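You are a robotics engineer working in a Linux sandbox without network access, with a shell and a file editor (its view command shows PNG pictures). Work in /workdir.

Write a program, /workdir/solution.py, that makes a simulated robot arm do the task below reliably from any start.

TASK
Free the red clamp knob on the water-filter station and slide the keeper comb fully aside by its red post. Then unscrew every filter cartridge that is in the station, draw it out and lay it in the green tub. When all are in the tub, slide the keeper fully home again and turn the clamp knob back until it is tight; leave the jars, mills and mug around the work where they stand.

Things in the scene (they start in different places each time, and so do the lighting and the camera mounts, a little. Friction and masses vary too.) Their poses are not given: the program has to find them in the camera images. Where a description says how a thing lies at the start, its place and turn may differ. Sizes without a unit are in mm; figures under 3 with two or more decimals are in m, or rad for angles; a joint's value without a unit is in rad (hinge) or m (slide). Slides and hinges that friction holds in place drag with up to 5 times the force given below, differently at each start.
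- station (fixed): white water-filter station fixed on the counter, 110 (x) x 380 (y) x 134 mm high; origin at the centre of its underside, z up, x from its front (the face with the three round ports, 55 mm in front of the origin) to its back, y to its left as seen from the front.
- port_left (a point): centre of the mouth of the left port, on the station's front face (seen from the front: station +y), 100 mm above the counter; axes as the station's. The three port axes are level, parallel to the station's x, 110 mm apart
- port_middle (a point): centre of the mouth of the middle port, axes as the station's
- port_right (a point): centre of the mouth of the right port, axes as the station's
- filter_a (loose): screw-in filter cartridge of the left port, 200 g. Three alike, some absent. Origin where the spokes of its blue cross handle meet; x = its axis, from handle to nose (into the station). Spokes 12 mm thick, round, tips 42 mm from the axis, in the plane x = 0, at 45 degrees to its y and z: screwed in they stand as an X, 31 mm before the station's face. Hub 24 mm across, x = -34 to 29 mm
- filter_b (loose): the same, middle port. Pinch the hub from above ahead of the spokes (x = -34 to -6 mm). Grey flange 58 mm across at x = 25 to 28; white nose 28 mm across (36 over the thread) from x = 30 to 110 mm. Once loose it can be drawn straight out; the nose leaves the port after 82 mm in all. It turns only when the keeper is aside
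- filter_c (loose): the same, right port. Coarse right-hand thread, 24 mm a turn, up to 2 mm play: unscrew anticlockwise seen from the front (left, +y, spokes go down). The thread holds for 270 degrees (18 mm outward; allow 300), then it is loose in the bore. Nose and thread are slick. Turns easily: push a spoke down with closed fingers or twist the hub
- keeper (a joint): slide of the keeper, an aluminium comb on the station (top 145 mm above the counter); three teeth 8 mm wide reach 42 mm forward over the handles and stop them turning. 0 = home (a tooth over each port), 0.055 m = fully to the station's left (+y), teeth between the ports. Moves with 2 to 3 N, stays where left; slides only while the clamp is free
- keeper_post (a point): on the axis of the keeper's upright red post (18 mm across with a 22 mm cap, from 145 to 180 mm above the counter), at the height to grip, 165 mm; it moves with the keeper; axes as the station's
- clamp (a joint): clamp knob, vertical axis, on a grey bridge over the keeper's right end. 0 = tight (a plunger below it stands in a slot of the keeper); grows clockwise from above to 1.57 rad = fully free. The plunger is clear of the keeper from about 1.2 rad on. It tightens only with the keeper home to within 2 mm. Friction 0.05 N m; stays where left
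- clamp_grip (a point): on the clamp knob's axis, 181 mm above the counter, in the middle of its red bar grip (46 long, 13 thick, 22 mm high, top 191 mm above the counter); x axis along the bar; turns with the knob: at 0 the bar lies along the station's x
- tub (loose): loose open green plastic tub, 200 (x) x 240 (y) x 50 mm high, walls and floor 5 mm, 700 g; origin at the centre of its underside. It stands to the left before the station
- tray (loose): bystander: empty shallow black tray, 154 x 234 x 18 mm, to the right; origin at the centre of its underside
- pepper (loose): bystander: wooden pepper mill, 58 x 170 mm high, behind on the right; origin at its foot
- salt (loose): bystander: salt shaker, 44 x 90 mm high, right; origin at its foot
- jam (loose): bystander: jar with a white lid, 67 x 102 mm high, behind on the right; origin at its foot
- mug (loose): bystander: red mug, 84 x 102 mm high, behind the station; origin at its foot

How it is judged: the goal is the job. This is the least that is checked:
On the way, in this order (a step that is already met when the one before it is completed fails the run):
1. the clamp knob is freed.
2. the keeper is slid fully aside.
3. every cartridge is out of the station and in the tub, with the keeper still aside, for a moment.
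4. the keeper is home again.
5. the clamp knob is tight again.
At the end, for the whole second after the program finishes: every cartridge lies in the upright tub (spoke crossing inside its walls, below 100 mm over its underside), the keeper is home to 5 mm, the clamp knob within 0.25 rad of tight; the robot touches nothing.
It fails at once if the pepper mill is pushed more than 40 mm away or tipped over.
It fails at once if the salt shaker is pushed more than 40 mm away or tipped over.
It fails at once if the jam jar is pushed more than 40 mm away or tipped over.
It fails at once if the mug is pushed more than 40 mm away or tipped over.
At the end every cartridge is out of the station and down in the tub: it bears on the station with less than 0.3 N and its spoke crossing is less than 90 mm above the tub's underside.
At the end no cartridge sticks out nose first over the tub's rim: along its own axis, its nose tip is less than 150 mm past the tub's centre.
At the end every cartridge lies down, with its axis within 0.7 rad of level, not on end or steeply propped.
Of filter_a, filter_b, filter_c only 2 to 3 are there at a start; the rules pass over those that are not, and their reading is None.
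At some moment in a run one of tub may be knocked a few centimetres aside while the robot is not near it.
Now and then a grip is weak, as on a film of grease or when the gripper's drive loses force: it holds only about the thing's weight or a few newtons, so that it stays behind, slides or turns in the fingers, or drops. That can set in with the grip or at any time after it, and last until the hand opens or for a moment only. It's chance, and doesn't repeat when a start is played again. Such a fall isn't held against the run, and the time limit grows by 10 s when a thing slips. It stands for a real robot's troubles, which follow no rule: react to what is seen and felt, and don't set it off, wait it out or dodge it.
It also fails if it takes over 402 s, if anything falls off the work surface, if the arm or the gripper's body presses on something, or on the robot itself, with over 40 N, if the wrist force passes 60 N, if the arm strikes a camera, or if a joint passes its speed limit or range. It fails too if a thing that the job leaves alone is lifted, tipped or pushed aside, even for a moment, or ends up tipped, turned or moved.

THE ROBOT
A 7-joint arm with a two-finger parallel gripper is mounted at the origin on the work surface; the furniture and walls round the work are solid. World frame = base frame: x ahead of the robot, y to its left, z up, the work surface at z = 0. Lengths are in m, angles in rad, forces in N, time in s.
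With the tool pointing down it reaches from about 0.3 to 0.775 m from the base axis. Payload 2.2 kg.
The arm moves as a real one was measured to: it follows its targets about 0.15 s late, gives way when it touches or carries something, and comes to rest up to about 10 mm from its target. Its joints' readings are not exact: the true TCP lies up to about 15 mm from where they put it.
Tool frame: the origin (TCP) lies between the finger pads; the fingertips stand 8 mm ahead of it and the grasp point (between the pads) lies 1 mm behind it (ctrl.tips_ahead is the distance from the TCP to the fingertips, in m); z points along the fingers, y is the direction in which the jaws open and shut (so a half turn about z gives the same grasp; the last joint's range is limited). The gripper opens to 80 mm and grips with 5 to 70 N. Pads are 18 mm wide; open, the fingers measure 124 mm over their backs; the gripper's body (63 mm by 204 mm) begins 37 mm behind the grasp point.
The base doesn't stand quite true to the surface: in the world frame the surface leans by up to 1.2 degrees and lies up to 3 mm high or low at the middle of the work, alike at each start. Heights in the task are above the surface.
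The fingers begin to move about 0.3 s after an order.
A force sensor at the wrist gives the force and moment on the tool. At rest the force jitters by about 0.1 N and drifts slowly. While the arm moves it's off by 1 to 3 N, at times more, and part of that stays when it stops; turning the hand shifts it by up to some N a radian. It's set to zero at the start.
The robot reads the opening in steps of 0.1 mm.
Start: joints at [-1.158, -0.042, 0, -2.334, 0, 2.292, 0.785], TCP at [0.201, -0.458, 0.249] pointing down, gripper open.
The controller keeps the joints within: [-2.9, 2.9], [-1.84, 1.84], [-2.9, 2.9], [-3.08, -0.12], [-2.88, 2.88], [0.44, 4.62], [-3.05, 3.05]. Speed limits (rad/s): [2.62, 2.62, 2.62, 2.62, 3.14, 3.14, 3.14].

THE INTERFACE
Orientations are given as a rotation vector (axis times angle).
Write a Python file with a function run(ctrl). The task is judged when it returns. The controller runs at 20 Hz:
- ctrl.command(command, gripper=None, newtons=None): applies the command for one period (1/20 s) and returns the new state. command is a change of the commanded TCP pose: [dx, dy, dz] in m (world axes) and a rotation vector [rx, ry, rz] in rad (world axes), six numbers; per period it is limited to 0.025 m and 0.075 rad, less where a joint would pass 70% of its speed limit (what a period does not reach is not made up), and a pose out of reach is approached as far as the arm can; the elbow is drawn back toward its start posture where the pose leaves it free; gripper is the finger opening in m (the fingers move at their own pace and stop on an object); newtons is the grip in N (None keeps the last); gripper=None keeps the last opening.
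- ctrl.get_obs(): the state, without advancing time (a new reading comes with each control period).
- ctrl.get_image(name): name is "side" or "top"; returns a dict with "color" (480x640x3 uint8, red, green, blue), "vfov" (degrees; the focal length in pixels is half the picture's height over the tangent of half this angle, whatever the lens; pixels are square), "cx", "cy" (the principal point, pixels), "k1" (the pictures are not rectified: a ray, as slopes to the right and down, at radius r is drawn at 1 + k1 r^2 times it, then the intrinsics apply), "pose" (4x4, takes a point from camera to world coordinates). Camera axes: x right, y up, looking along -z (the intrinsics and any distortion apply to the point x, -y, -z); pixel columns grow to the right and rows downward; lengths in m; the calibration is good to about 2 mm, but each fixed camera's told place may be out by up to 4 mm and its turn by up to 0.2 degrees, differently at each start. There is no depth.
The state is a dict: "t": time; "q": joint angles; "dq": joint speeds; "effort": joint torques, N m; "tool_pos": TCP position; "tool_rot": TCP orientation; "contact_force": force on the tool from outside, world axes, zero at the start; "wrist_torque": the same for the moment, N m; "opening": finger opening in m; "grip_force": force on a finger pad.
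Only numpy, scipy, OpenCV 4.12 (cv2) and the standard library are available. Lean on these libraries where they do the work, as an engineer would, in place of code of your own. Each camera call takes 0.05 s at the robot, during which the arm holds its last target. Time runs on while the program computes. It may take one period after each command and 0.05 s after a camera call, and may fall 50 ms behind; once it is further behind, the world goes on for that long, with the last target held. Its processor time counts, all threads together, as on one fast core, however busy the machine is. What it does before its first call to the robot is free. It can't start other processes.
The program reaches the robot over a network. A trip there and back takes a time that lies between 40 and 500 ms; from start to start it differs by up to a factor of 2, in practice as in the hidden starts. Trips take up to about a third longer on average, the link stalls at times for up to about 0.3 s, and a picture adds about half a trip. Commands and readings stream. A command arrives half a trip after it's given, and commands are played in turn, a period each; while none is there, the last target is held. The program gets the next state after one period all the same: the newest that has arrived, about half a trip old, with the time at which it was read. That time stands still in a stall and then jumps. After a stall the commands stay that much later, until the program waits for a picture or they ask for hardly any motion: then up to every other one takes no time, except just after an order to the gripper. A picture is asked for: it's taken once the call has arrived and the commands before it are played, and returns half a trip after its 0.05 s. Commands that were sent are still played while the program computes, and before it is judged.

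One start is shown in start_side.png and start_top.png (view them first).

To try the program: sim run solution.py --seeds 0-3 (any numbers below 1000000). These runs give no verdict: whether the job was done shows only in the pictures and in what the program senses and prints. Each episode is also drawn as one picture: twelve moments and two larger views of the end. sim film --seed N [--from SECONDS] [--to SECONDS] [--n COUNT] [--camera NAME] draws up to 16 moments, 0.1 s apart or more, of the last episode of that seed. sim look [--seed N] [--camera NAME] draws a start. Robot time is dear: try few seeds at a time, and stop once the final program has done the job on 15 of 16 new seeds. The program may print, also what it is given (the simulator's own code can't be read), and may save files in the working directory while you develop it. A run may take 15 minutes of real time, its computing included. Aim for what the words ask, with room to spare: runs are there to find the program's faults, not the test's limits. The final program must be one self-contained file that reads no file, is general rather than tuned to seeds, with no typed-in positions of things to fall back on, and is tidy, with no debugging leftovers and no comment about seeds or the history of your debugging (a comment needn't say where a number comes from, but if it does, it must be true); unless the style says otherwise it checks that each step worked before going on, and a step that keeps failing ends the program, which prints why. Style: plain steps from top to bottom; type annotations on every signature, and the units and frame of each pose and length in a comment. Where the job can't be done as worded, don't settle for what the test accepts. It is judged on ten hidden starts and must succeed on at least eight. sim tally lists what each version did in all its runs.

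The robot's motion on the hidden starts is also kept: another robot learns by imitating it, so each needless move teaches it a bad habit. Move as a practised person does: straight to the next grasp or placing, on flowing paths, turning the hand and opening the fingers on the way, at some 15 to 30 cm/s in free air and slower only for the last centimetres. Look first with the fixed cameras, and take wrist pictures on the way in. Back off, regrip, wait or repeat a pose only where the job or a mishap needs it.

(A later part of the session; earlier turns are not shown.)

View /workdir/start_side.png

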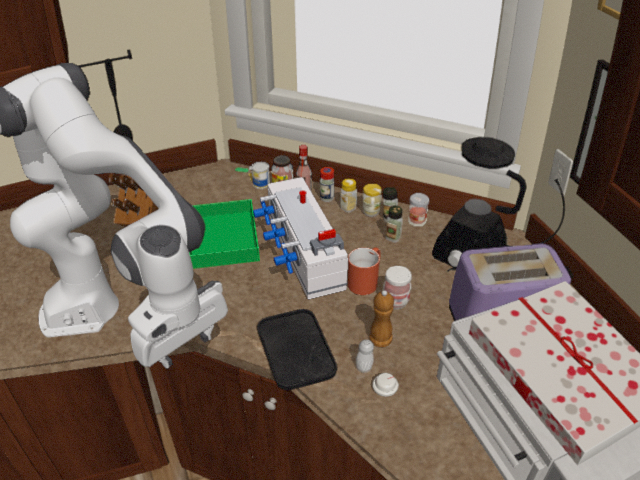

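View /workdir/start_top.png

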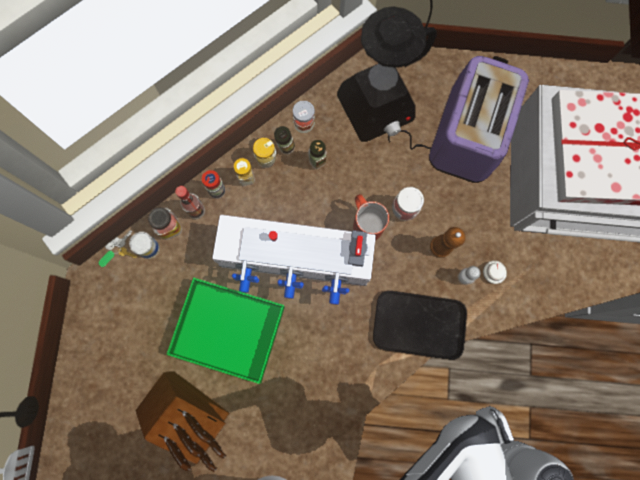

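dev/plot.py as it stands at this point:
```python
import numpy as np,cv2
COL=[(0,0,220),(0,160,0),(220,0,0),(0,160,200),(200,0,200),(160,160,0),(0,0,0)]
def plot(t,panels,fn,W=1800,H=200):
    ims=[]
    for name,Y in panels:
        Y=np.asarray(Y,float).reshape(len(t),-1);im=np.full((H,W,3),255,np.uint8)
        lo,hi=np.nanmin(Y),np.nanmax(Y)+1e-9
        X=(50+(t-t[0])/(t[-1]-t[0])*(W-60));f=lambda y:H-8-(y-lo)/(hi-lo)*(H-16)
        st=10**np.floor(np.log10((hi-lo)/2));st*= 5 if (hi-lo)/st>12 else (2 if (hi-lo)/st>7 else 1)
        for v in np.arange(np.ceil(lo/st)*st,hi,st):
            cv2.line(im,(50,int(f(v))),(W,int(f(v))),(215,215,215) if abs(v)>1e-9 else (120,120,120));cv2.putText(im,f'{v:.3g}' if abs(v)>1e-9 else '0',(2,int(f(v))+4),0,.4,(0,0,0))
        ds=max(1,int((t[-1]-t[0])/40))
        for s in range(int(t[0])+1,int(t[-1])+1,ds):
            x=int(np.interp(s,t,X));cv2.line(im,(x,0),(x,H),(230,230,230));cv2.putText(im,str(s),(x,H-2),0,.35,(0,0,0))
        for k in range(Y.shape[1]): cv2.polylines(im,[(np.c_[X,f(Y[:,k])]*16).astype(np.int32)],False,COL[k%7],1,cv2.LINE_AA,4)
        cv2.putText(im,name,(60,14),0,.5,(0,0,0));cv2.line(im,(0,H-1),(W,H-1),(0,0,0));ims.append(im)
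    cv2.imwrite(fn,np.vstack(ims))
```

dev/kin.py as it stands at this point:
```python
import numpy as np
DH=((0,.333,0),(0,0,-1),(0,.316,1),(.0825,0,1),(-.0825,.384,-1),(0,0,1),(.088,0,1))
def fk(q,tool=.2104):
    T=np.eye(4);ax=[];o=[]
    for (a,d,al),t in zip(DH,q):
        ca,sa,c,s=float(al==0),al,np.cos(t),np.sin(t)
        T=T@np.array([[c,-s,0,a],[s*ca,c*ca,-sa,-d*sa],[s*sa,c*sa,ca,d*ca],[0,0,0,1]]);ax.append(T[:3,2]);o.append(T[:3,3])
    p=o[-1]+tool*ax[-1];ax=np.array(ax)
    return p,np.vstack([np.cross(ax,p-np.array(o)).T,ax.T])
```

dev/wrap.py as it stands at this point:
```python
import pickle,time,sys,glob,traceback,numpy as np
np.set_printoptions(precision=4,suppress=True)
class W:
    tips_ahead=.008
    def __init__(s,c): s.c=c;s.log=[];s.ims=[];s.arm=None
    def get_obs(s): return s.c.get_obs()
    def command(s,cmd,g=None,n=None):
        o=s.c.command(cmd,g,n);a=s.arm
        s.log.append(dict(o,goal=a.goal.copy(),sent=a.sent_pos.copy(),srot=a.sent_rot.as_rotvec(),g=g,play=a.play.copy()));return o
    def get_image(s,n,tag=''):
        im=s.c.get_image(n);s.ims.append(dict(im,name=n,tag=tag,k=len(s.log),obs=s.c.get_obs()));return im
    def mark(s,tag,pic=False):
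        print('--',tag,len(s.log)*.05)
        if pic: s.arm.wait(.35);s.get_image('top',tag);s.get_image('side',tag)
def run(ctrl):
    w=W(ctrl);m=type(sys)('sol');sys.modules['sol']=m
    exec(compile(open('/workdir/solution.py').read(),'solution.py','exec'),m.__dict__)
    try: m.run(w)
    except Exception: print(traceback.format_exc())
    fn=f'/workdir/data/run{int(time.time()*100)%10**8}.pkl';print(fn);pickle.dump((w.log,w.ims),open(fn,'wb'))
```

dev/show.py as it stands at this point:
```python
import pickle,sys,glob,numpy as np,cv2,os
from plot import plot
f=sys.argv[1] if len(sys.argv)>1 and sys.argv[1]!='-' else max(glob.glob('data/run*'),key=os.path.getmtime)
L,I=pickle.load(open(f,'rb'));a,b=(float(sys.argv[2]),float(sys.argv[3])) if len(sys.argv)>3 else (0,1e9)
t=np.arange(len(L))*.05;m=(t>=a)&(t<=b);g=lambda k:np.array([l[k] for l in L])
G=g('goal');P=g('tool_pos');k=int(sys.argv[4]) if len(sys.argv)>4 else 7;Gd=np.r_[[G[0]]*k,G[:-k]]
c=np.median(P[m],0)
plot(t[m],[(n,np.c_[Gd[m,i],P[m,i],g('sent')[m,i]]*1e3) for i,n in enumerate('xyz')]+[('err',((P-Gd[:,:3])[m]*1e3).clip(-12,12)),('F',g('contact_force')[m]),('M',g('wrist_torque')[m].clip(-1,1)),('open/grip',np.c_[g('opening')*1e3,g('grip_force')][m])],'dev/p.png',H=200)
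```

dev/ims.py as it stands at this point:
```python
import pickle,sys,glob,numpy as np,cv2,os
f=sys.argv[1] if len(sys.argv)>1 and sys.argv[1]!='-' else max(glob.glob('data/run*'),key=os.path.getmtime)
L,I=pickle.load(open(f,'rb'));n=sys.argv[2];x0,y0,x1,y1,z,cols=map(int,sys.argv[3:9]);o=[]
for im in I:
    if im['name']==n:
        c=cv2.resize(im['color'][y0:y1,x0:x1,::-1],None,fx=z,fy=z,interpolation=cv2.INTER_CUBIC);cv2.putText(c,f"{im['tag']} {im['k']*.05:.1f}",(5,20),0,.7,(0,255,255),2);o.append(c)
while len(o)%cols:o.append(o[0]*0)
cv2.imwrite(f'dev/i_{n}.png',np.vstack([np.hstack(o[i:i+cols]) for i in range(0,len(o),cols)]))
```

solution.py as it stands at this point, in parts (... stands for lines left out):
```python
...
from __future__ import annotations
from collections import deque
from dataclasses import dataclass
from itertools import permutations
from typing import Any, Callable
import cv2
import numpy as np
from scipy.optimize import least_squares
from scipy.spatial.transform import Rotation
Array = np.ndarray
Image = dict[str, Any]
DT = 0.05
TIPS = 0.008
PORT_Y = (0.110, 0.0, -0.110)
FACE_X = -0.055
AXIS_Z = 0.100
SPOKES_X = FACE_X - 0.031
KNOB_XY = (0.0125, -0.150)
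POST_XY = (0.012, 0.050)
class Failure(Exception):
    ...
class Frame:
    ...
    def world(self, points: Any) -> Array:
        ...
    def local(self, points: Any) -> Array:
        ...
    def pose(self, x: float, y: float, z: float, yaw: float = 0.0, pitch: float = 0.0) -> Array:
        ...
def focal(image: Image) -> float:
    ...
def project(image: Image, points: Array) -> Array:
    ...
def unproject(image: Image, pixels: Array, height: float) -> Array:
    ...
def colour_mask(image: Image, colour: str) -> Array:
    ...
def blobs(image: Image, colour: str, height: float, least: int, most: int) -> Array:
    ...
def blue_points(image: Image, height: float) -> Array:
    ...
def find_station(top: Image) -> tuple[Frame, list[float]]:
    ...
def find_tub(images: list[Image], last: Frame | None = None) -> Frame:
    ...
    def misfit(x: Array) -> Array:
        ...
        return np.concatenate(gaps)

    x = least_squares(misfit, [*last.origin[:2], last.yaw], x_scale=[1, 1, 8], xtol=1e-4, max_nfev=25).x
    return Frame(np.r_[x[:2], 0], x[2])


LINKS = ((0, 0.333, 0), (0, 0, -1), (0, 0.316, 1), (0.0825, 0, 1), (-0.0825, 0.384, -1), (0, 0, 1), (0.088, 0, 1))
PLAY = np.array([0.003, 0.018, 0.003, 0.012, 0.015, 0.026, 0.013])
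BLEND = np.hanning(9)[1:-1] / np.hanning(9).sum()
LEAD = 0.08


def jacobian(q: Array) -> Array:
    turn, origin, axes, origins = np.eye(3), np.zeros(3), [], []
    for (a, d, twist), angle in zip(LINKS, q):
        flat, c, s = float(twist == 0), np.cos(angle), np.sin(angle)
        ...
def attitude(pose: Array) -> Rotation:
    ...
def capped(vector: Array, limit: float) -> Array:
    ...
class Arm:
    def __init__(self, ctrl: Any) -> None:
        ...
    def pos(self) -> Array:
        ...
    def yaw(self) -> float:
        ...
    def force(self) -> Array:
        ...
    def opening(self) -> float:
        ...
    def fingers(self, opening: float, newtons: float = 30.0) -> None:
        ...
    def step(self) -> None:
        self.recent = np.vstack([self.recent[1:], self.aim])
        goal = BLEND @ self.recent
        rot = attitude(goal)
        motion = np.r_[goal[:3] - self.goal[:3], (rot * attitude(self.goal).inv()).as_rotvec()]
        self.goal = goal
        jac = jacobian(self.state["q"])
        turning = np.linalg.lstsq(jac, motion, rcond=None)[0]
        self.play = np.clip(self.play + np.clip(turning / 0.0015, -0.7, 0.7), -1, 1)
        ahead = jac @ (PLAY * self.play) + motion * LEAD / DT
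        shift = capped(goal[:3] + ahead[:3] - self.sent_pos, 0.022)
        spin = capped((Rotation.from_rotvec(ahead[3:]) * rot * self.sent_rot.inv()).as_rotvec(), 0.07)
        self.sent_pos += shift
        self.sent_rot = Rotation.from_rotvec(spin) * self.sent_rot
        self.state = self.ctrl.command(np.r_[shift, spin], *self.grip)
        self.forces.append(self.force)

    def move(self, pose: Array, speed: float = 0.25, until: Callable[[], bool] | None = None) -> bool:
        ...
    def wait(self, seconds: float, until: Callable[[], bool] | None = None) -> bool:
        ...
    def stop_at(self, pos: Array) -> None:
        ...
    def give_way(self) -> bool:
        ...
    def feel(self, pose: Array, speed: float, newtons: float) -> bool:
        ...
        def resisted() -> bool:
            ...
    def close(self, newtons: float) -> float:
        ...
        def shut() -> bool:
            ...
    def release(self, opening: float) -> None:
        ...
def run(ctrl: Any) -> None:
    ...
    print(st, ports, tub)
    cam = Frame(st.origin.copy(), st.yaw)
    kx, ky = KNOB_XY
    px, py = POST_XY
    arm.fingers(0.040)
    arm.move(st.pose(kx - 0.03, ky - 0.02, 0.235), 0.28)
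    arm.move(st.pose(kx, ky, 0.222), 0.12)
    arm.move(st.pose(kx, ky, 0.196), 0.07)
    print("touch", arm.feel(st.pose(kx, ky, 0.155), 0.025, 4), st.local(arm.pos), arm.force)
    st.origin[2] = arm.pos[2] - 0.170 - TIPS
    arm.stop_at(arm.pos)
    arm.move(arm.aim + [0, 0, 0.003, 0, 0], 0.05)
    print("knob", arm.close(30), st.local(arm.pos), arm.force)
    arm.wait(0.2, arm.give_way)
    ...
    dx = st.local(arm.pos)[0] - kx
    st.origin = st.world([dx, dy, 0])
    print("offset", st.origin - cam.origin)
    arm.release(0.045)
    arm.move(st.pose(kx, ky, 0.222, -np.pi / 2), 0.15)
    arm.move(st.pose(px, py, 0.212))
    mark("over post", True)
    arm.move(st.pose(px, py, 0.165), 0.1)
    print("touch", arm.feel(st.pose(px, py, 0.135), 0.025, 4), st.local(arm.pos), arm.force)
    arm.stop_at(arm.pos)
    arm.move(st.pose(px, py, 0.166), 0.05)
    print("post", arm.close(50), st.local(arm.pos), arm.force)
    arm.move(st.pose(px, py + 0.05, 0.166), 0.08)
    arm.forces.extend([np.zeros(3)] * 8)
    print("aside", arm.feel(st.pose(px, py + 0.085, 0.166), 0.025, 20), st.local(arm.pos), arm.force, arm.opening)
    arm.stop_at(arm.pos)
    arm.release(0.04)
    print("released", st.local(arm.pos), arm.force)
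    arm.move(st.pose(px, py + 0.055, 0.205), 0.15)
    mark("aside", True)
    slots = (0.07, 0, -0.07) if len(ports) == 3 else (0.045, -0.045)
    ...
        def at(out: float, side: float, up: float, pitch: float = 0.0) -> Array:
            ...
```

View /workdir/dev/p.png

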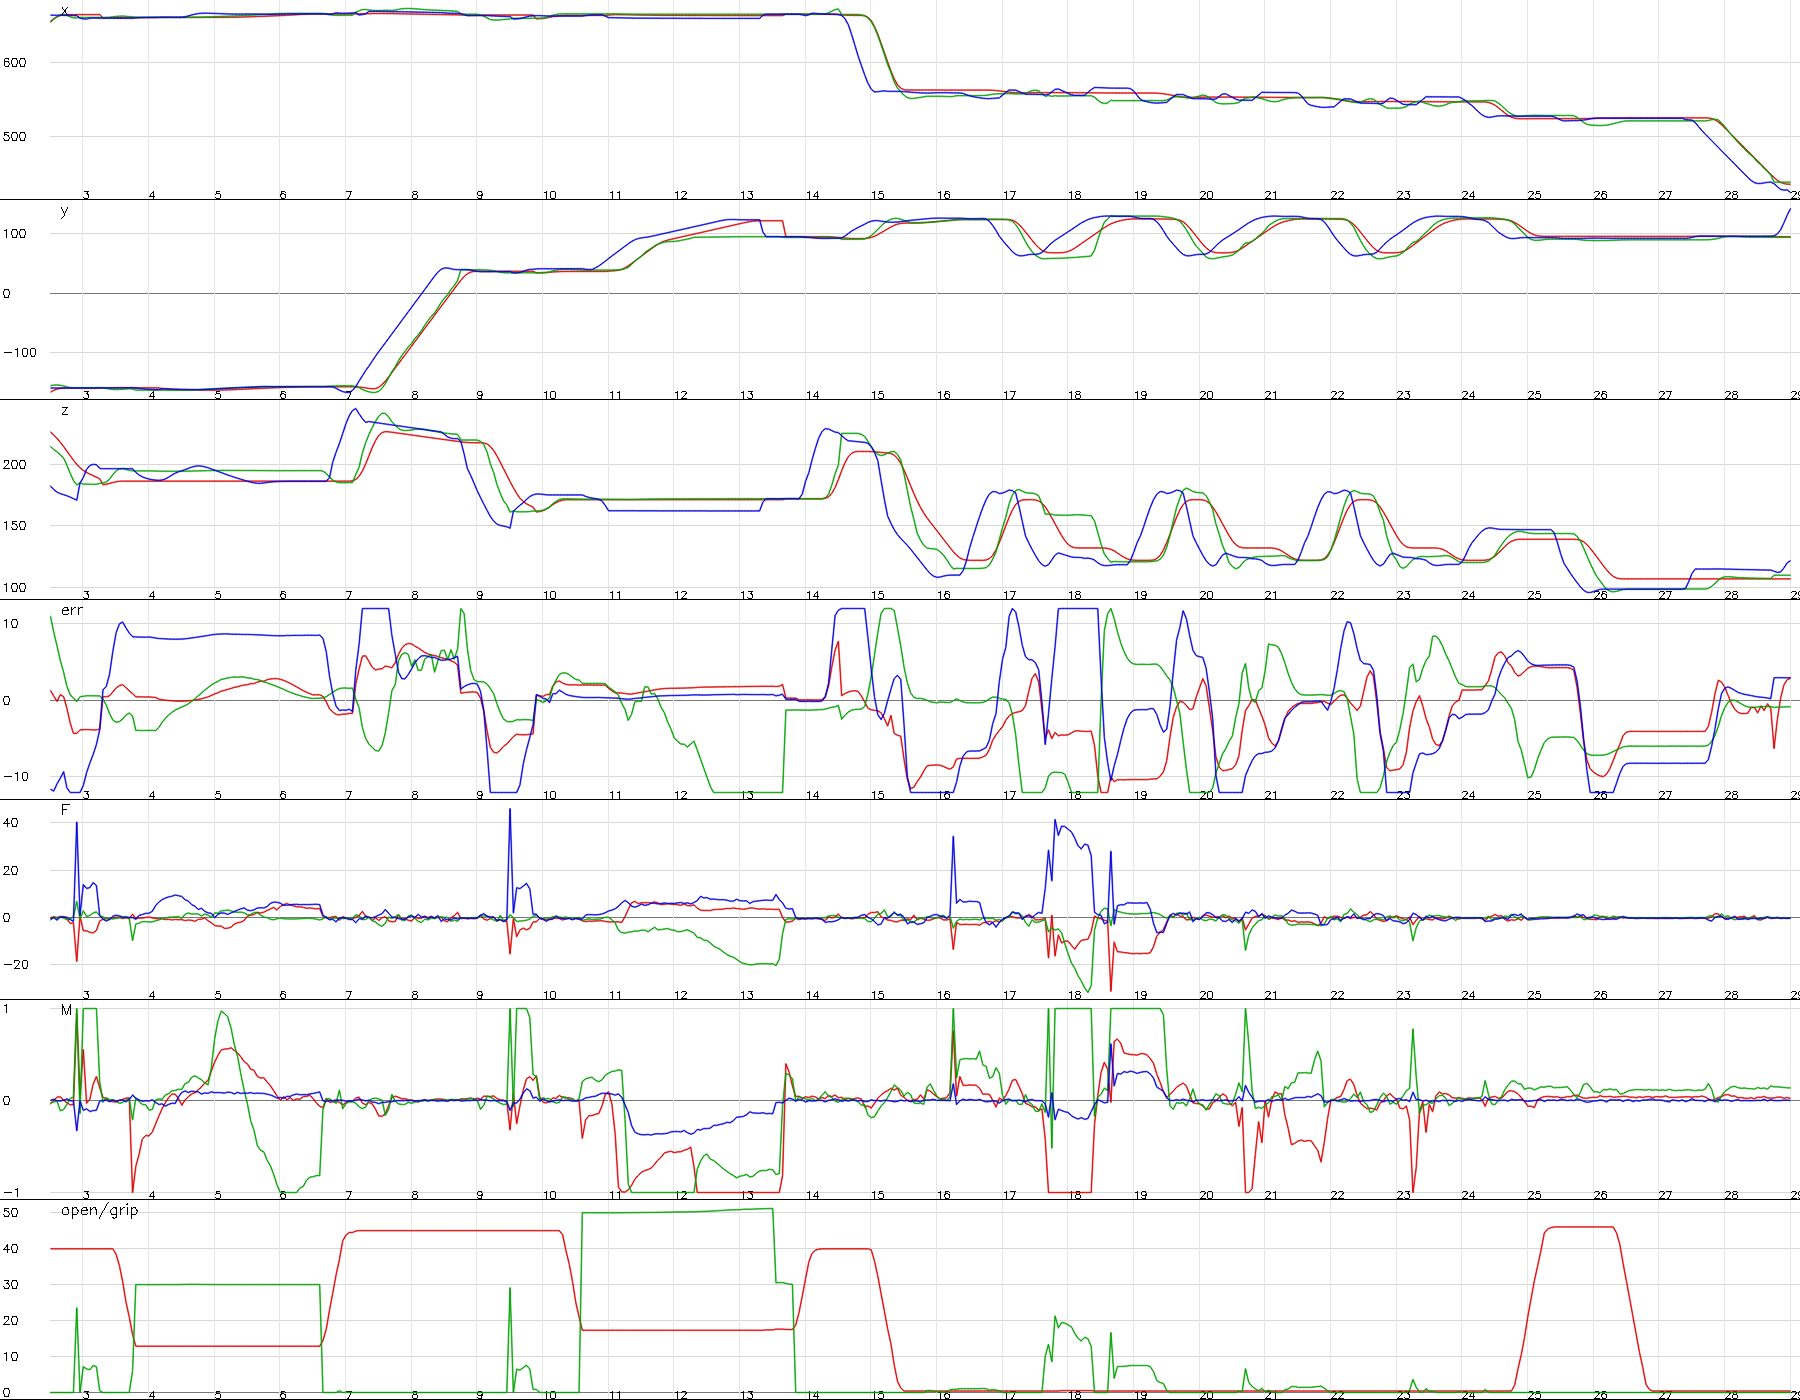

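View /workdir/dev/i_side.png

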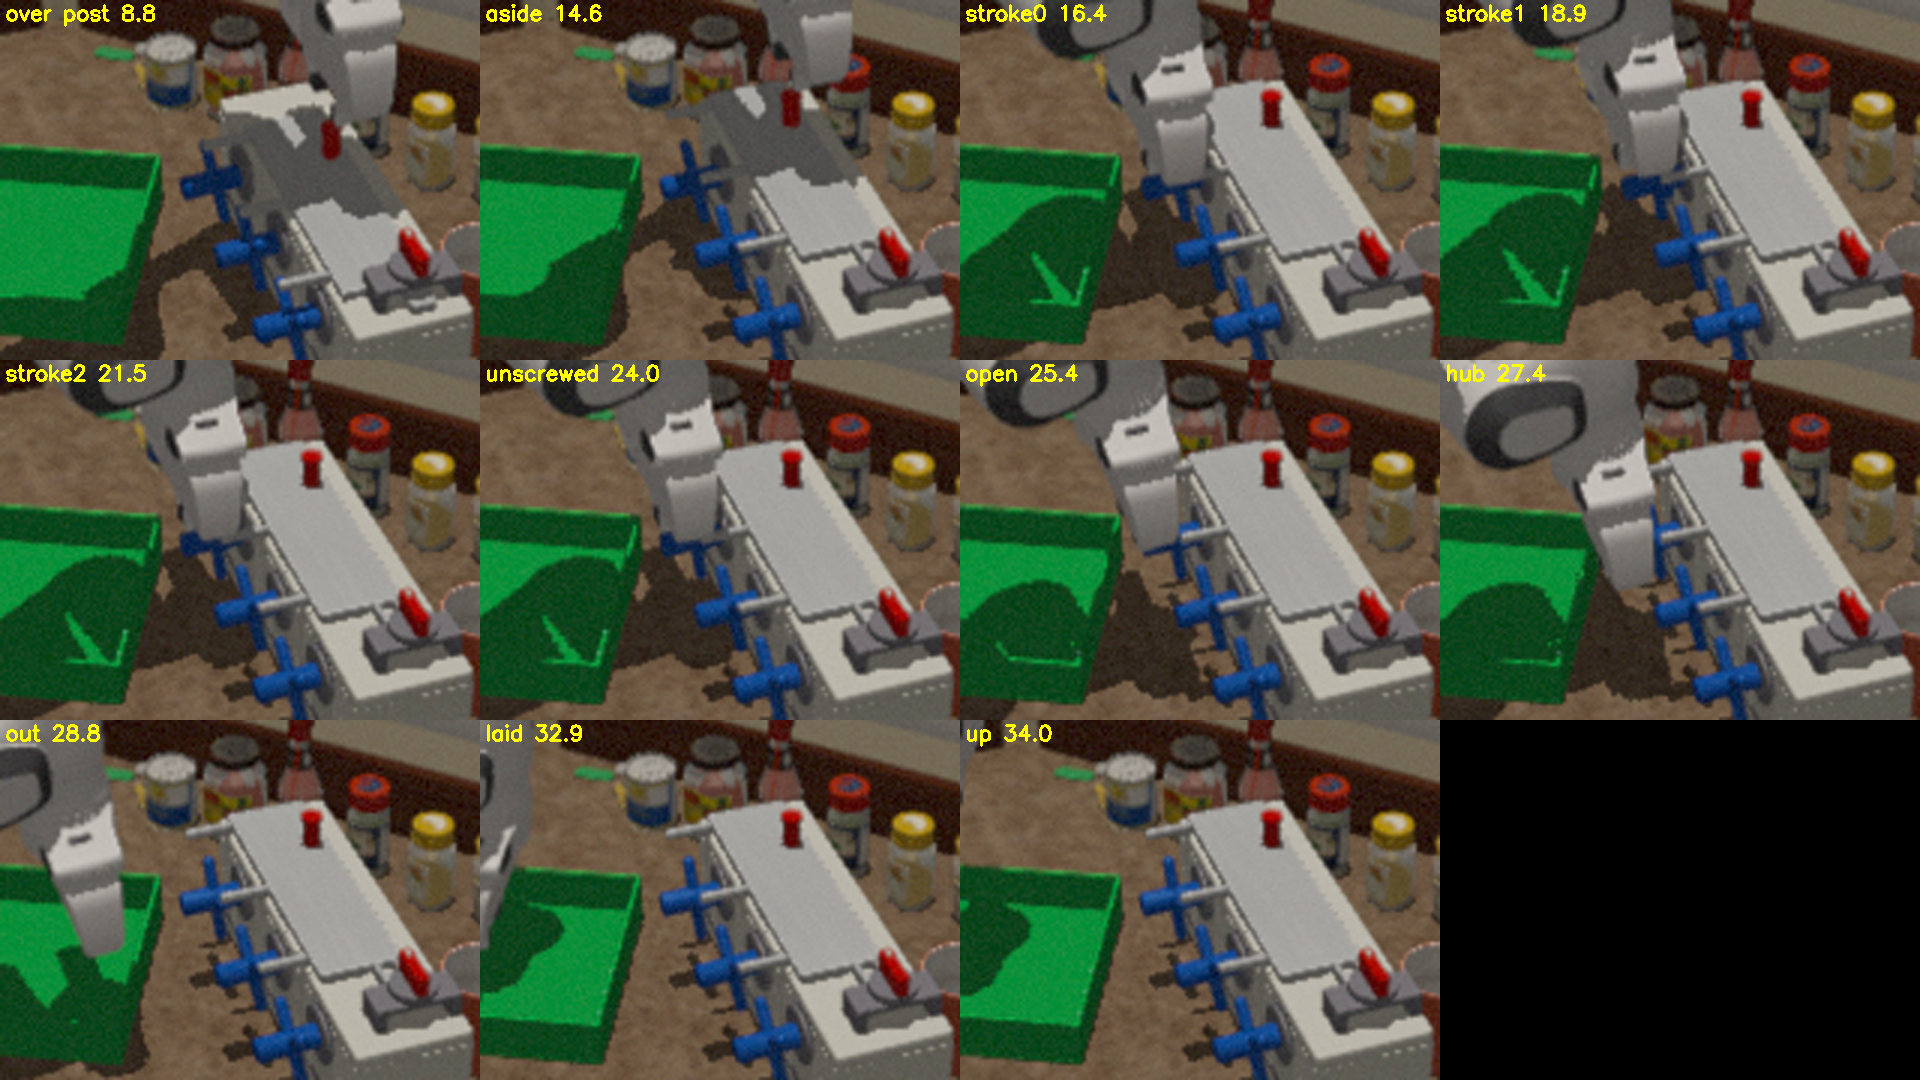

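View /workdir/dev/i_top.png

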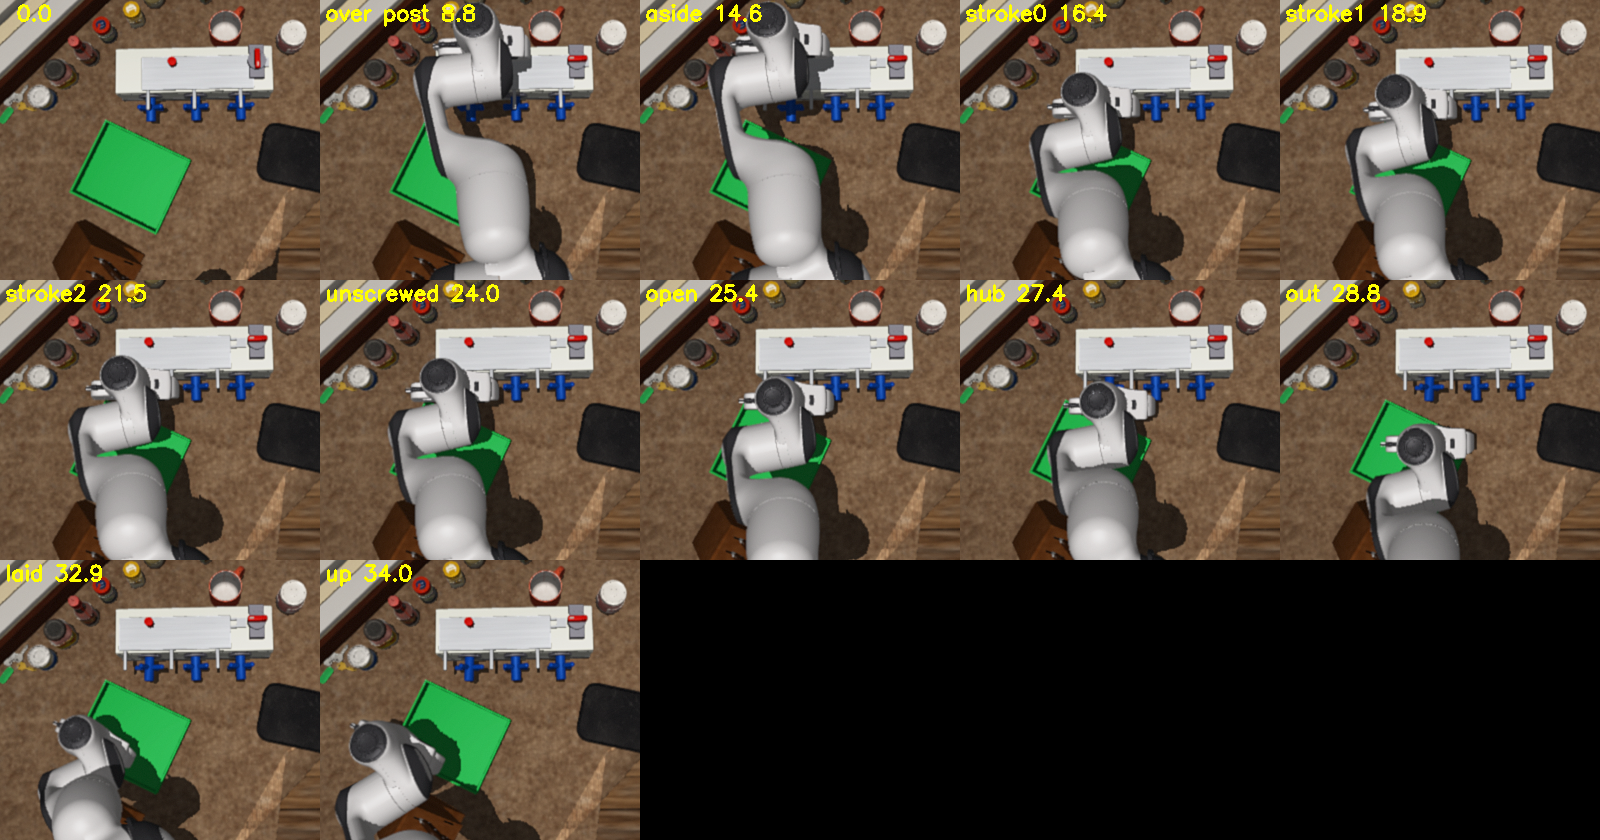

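```bash
cd /workdir; cat > dev/fit.py <<'E'
import pickle,sys,glob,numpy as np
from plot import plot
from kin import fk
from scipy.spatial.transform import Rotation as R
from scipy.optimize import least_squares
np.set_printoptions(precision=3,suppress=True,linewidth=160)
def load(f):
    D=pickle.load(open(f,'rb'));I=[]
    if 'dyn' in f: L=[dict(l[3],sent=l[0],srot=l[1]) for l in D]
    else: L,I=D
    g=lambda k:np.array([l[k] for l in L]);d={k:g(k) for k in('t','q','dq','tool_pos','tool_rot','sent','srot','contact_force','effort')}
    d['J']=np.array([fk(q)[1] for q in d['q']]);d['Ji']=np.linalg.pinv(d['J']);d['pics']=[i['k'] for i in I];return d
Kq=np.array([40,30,50,25,35,25,10.]);Dq=np.array([4,6,5,5,3,2,1.])
def err(d,k):
    n=len(d['t']);i=np.clip(np.arange(n)-k,0,n-1.001);i0=i.astype(int);a=(i-i0)[:,None]
    E=lambda j:np.c_[d['sent'][j]-d['tool_pos'],(R.from_rotvec(d['srot'][j])*R.from_rotvec(d['tool_rot']).inv()).as_rotvec()]
    return E(i0)*(1-a)+E(i0+1)*a
def tq(d,k,kx=750,kr=15,dx=37,dr=2,sq=1,sd=1,ms=0):
    E=err(d,k);J=d['J'];v=np.einsum('nij,nj->ni',J,d['dq']);acc=np.gradient(v,axis=0)/.05
    w=E*np.repeat([kx,kr],3)-v*np.repeat([dx,dr],3)+np.c_[d['contact_force'],0*v[:,:3]]*0-ms*acc*[1,1,1,0,0,0]
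    return np.einsum('nji,nj->ni',J,w)+sq*Kq*np.einsum('nij,nj->ni',d['Ji'],E)-sd*Dq*d['dq']
def ok(d):
    m=np.convolve(np.linalg.norm(d['contact_force'],axis=1)>3.5,np.ones(9),'same')==0
    for k in d['pics']: m[k:k+10]=False
    m&=np.convolve(np.diff(d['t'],prepend=0)<=0,np.ones(25),'same')==0
    m[:20]=False
    return m[:,None]&(abs(d['dq'])>.015)
if __name__=='__main__':
  ds=[load(f) for f in sys.argv[1:]];ms=[ok(d) for d in ds]
  def res(x,show=False):
    out=[]
    for n,(d,m) in enumerate(zip(ds,ms)):
        T=tq(d,x[6+n],x[0],x[1],x[2],x[3],1,x[4],x[5]);fs=[]
        for j in range(7):
            A=np.c_[np.sign(d['dq'][m[:,j],j]),np.ones(m[:,j].sum())];c=np.linalg.lstsq(A,T[m[:,j],j],rcond=None)[0];r=T[m[:,j],j]-A@c;out.append(r/np.sqrt(x[0]/750));fs.append([*c,r.std()])
        if show: print(np.array(fs).T)
    return np.concatenate(out)
  for kx in (400,750):
    x=least_squares(lambda y:res(np.r_[kx,15,y]),[37,2,1,3]+[4.3]*len(ds),loss='soft_l1',f_scale=.2,diff_step=1e-3);print(kx,x.x,x.cost);x=np.r_[kx,15,x.x];res(x,True)
  d=ds[0];T=tq(d,x[6],x[0],x[1],x[2],x[3],1,x[4],x[5])
  plot(np.arange(len(T))*.05,[(f'j{j+1}',np.c_[T[:,j].clip(-3,3),np.sign(d['dq'][:,j])*ms[0][:,j]]) for j in range(7)],'dev/p.png',H=190)
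E
python3 dev/fit.py data/dyn.pkl data/run22550570.pkl
```

View /workdir/dev/p.png

```text
400 [10.55   2.156  0.805  2.949  6.175  5.841] 200.77196241026894
[[ 0.44   0.85   0.342  0.419  0.927  1.161  0.348]
 [-0.14  -0.56   0.072  0.357  0.12   0.019  0.008]
 [ 0.518  0.396  0.54   0.611  0.347  0.102  0.135]]
[[ 0.733  0.865  0.834  0.604  0.78   1.077  0.451]
 [ 0.262 -0.609  1.092  0.548 -0.121  0.124 -0.155]
 [ 1.161  0.799  1.43   0.634  0.215  0.223  0.518]]
750 [35.698  2.237  0.928  5.614  6.06   5.566] 223.539236268734
[[ 0.673  1.143  0.509  0.603  0.93   1.29   0.33 ]
 [-0.285 -0.829 -0.009  0.687  0.074  0.058  0.003]
 [ 0.851  0.468  0.865  0.967  0.353  0.169  0.143]]
[[ 0.99   1.283  1.227  0.967  0.765  1.089  0.483]
 [ 0.556 -0.987  1.649  0.974 -0.068  0.345 -0.17 ]
 [ 1.939  1.244  2.19   0.974  0.205  0.466  0.553]]
```

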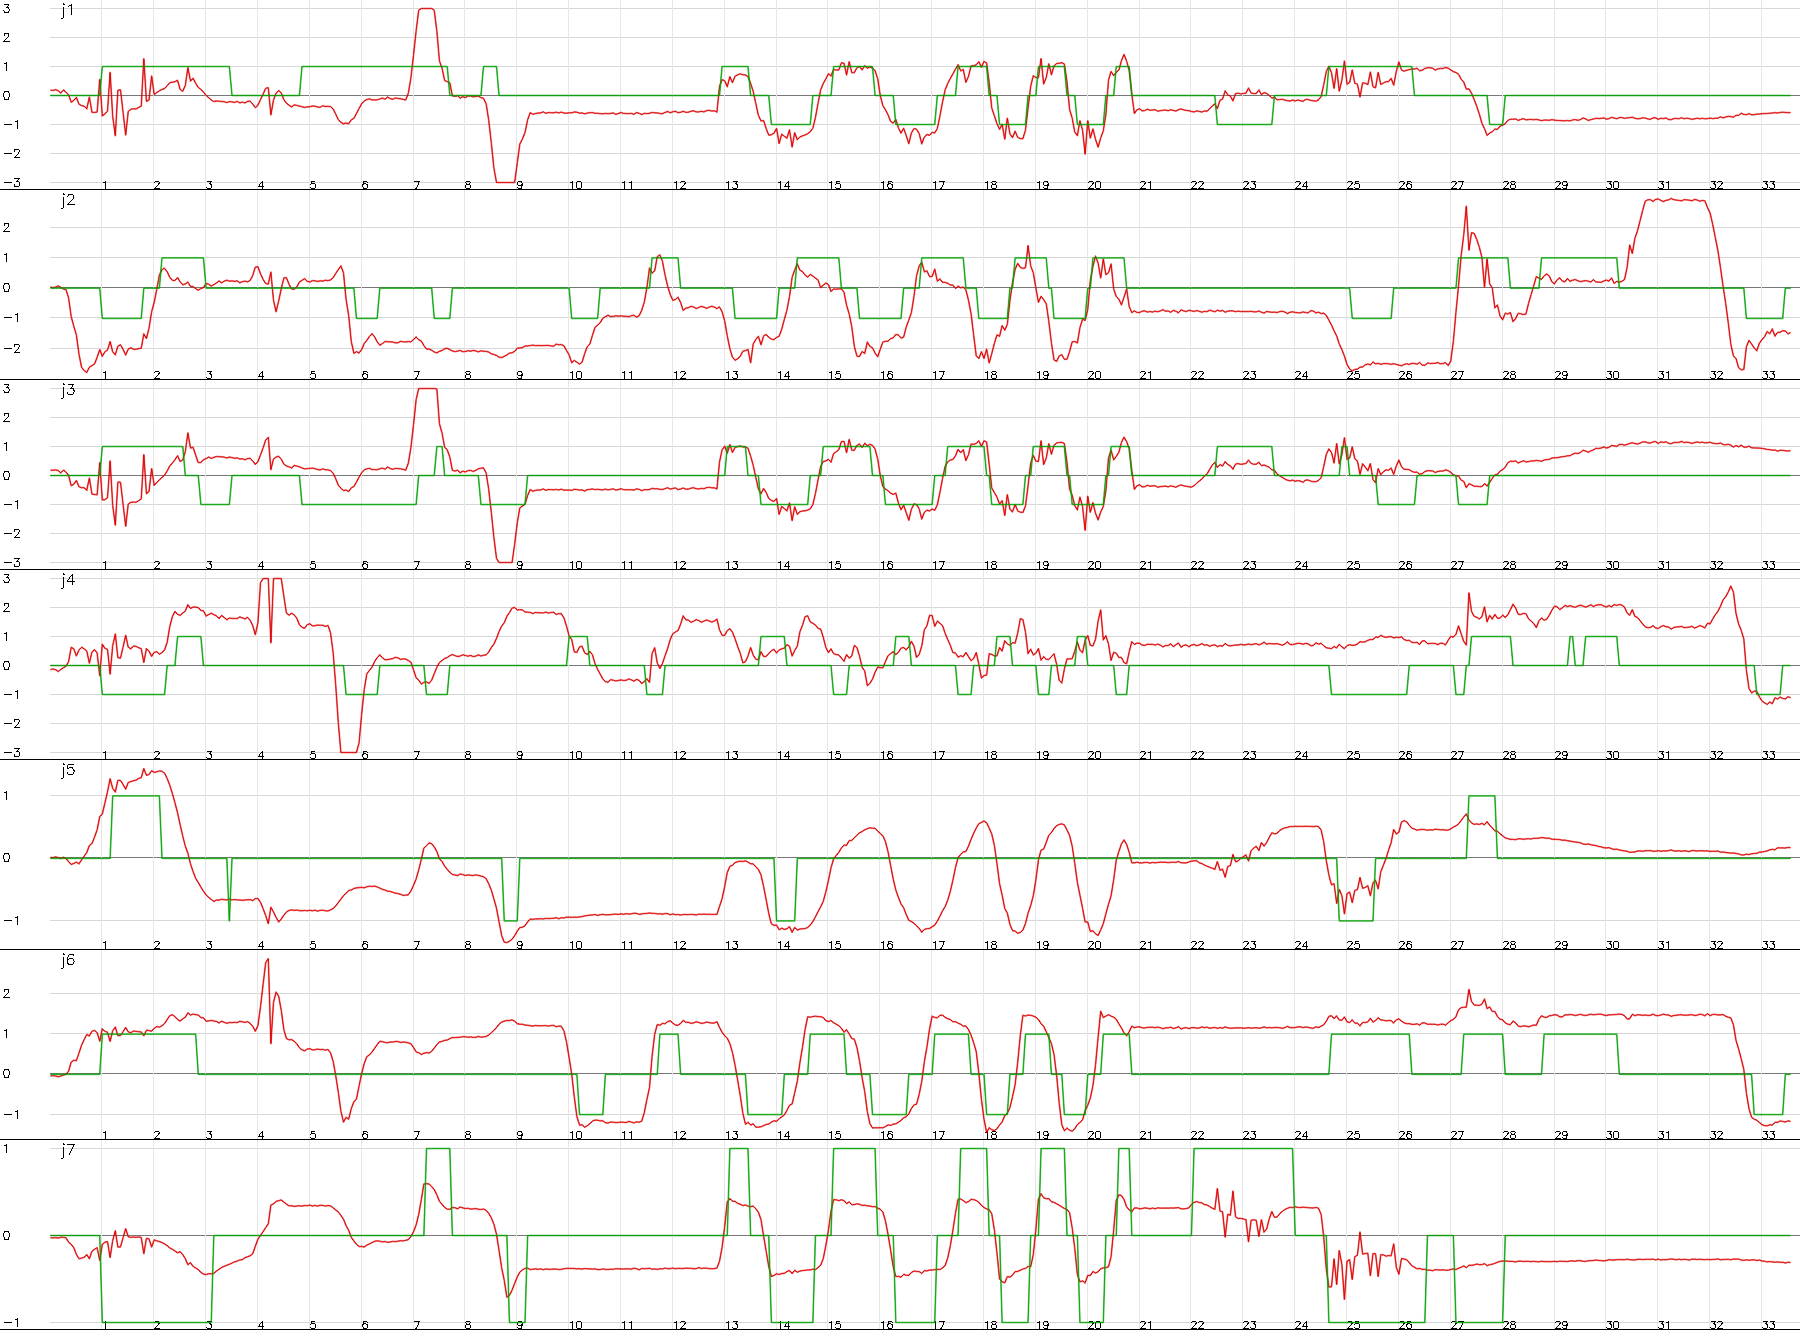

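```bash
cd /workdir; python3 - <<'E'
s=open('solution.py').read()
s=s.replace("PLAY = np.array([0.003, 0.018, 0.003, 0.012, 0.015, 0.026, 0.013])","""FRICTION = np.array([0.8, 1.1, 0.8, 0.8, 0.85, 1.2, 0.35])
SAG = np.array([0, -0.8, 0, 0.7, 0, 0, 0])
JOINT_STIFFNESS = np.diag([40, 30, 50, 25, 35, 25, 10])
TOOL_STIFFNESS = np.diag([750, 750, 750, 15, 15, 15])""").replace("LEAD = 0.08","LEAD = 0.0")
s=s.replace("ahead = jac @ (PLAY * self.play) + motion * LEAD / DT","ahead = jac @ np.linalg.solve(JOINT_STIFFNESS + jac.T @ TOOL_STIFFNESS @ jac, FRICTION * self.play + SAG) + motion * LEAD / DT")
s=s.replace("st.pose(kx, ky, 0.196), 0.07","st.pose(kx, ky, 0.200), 0.07").replace("st.pose(px, py, 0.165), 0.1","st.pose(px, py, 0.168), 0.1").replace("py + 0.085, 0.166), 0.025, 20","py + 0.085, 0.166), 0.04, 16")
open('solution.py','w').write(s)
E
sim run dev/wrap.py --seeds 3; python3 dev/show.py - 2.5 34; python3 dev/ims.py - side 180 150 340 270 3 4
```

View /workdir/dev/p.png

View /workdir/dev/i_side.png

```text
seed 3: ran (41.67 s)
  peaks (forces smoothed over 0.04 s; joint_speed as a share of its limit): {'wrist_N': 20.71, 'joint_speed': 0.37}
  printed:
    Frame(origin=array([ 0.6523, -0.0091,  0.    ]), yaw=np.float64(0.008496527971434187)) [0.11, 0.0, -0.11] Frame(origin=array([0.4026, 0.1565, 0.    ]), yaw=np.float64(-0.4477003604041164))
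    touch True [ 0.0105 -0.1505  0.184 ] [-4.1766  1.9449  9.8184]
    knob 0.012875 [ 0.0112 -0.1535  0.1808] [-0.0456 -0.7741  0.1461]
    -- knob 4.800000000000001
    turned 0.012875 [ 0.0144 -0.1497  0.1812] [ 6.2632 -1.4186 -3.8455] -1.5303365991994722 [-0.0761 -1.6797  0.0332]
    offset [ 0.0019 -0.0035  0.006 ]
    -- over post 9.0
    touch True [0.0098 0.0492 0.1566] [-6.5557 -1.4341  6.4619]
    post 0.017304 [0.0136 0.0514 0.1663] [-0.0668  1.9572 -0.2994]
    aside True [0.014  0.1078 0.1671] [  1.0561 -17.099   -0.4836] 0.017304
    released [0.0141 0.1067 0.1669] [-0.3254 -0.1884  0.0023]
    -- aside 14.55
    -- stroke0 16.400000000000002
    -- stroke1 18.95
    -- stroke2 21.5
    -- unscrewed 24.0
    -- open 25.400000000000002
    hub 0.022969 [-0.1304  0.1104  0.1014] [-0.9479  2.3235 -0.2873]
    -- hub 27.1
    -- out 28.450000000000003
    laid True [-0.0572  0.0665  0.0551] [-2.4697 -1.9     6.2408]
    -- laid 31.200000000000003
    -- up 32.1
    /workdir/data/run22567953.pkl
seed 3 drawn, picture: /workdir/pics/film_9_3.png
1 run
```

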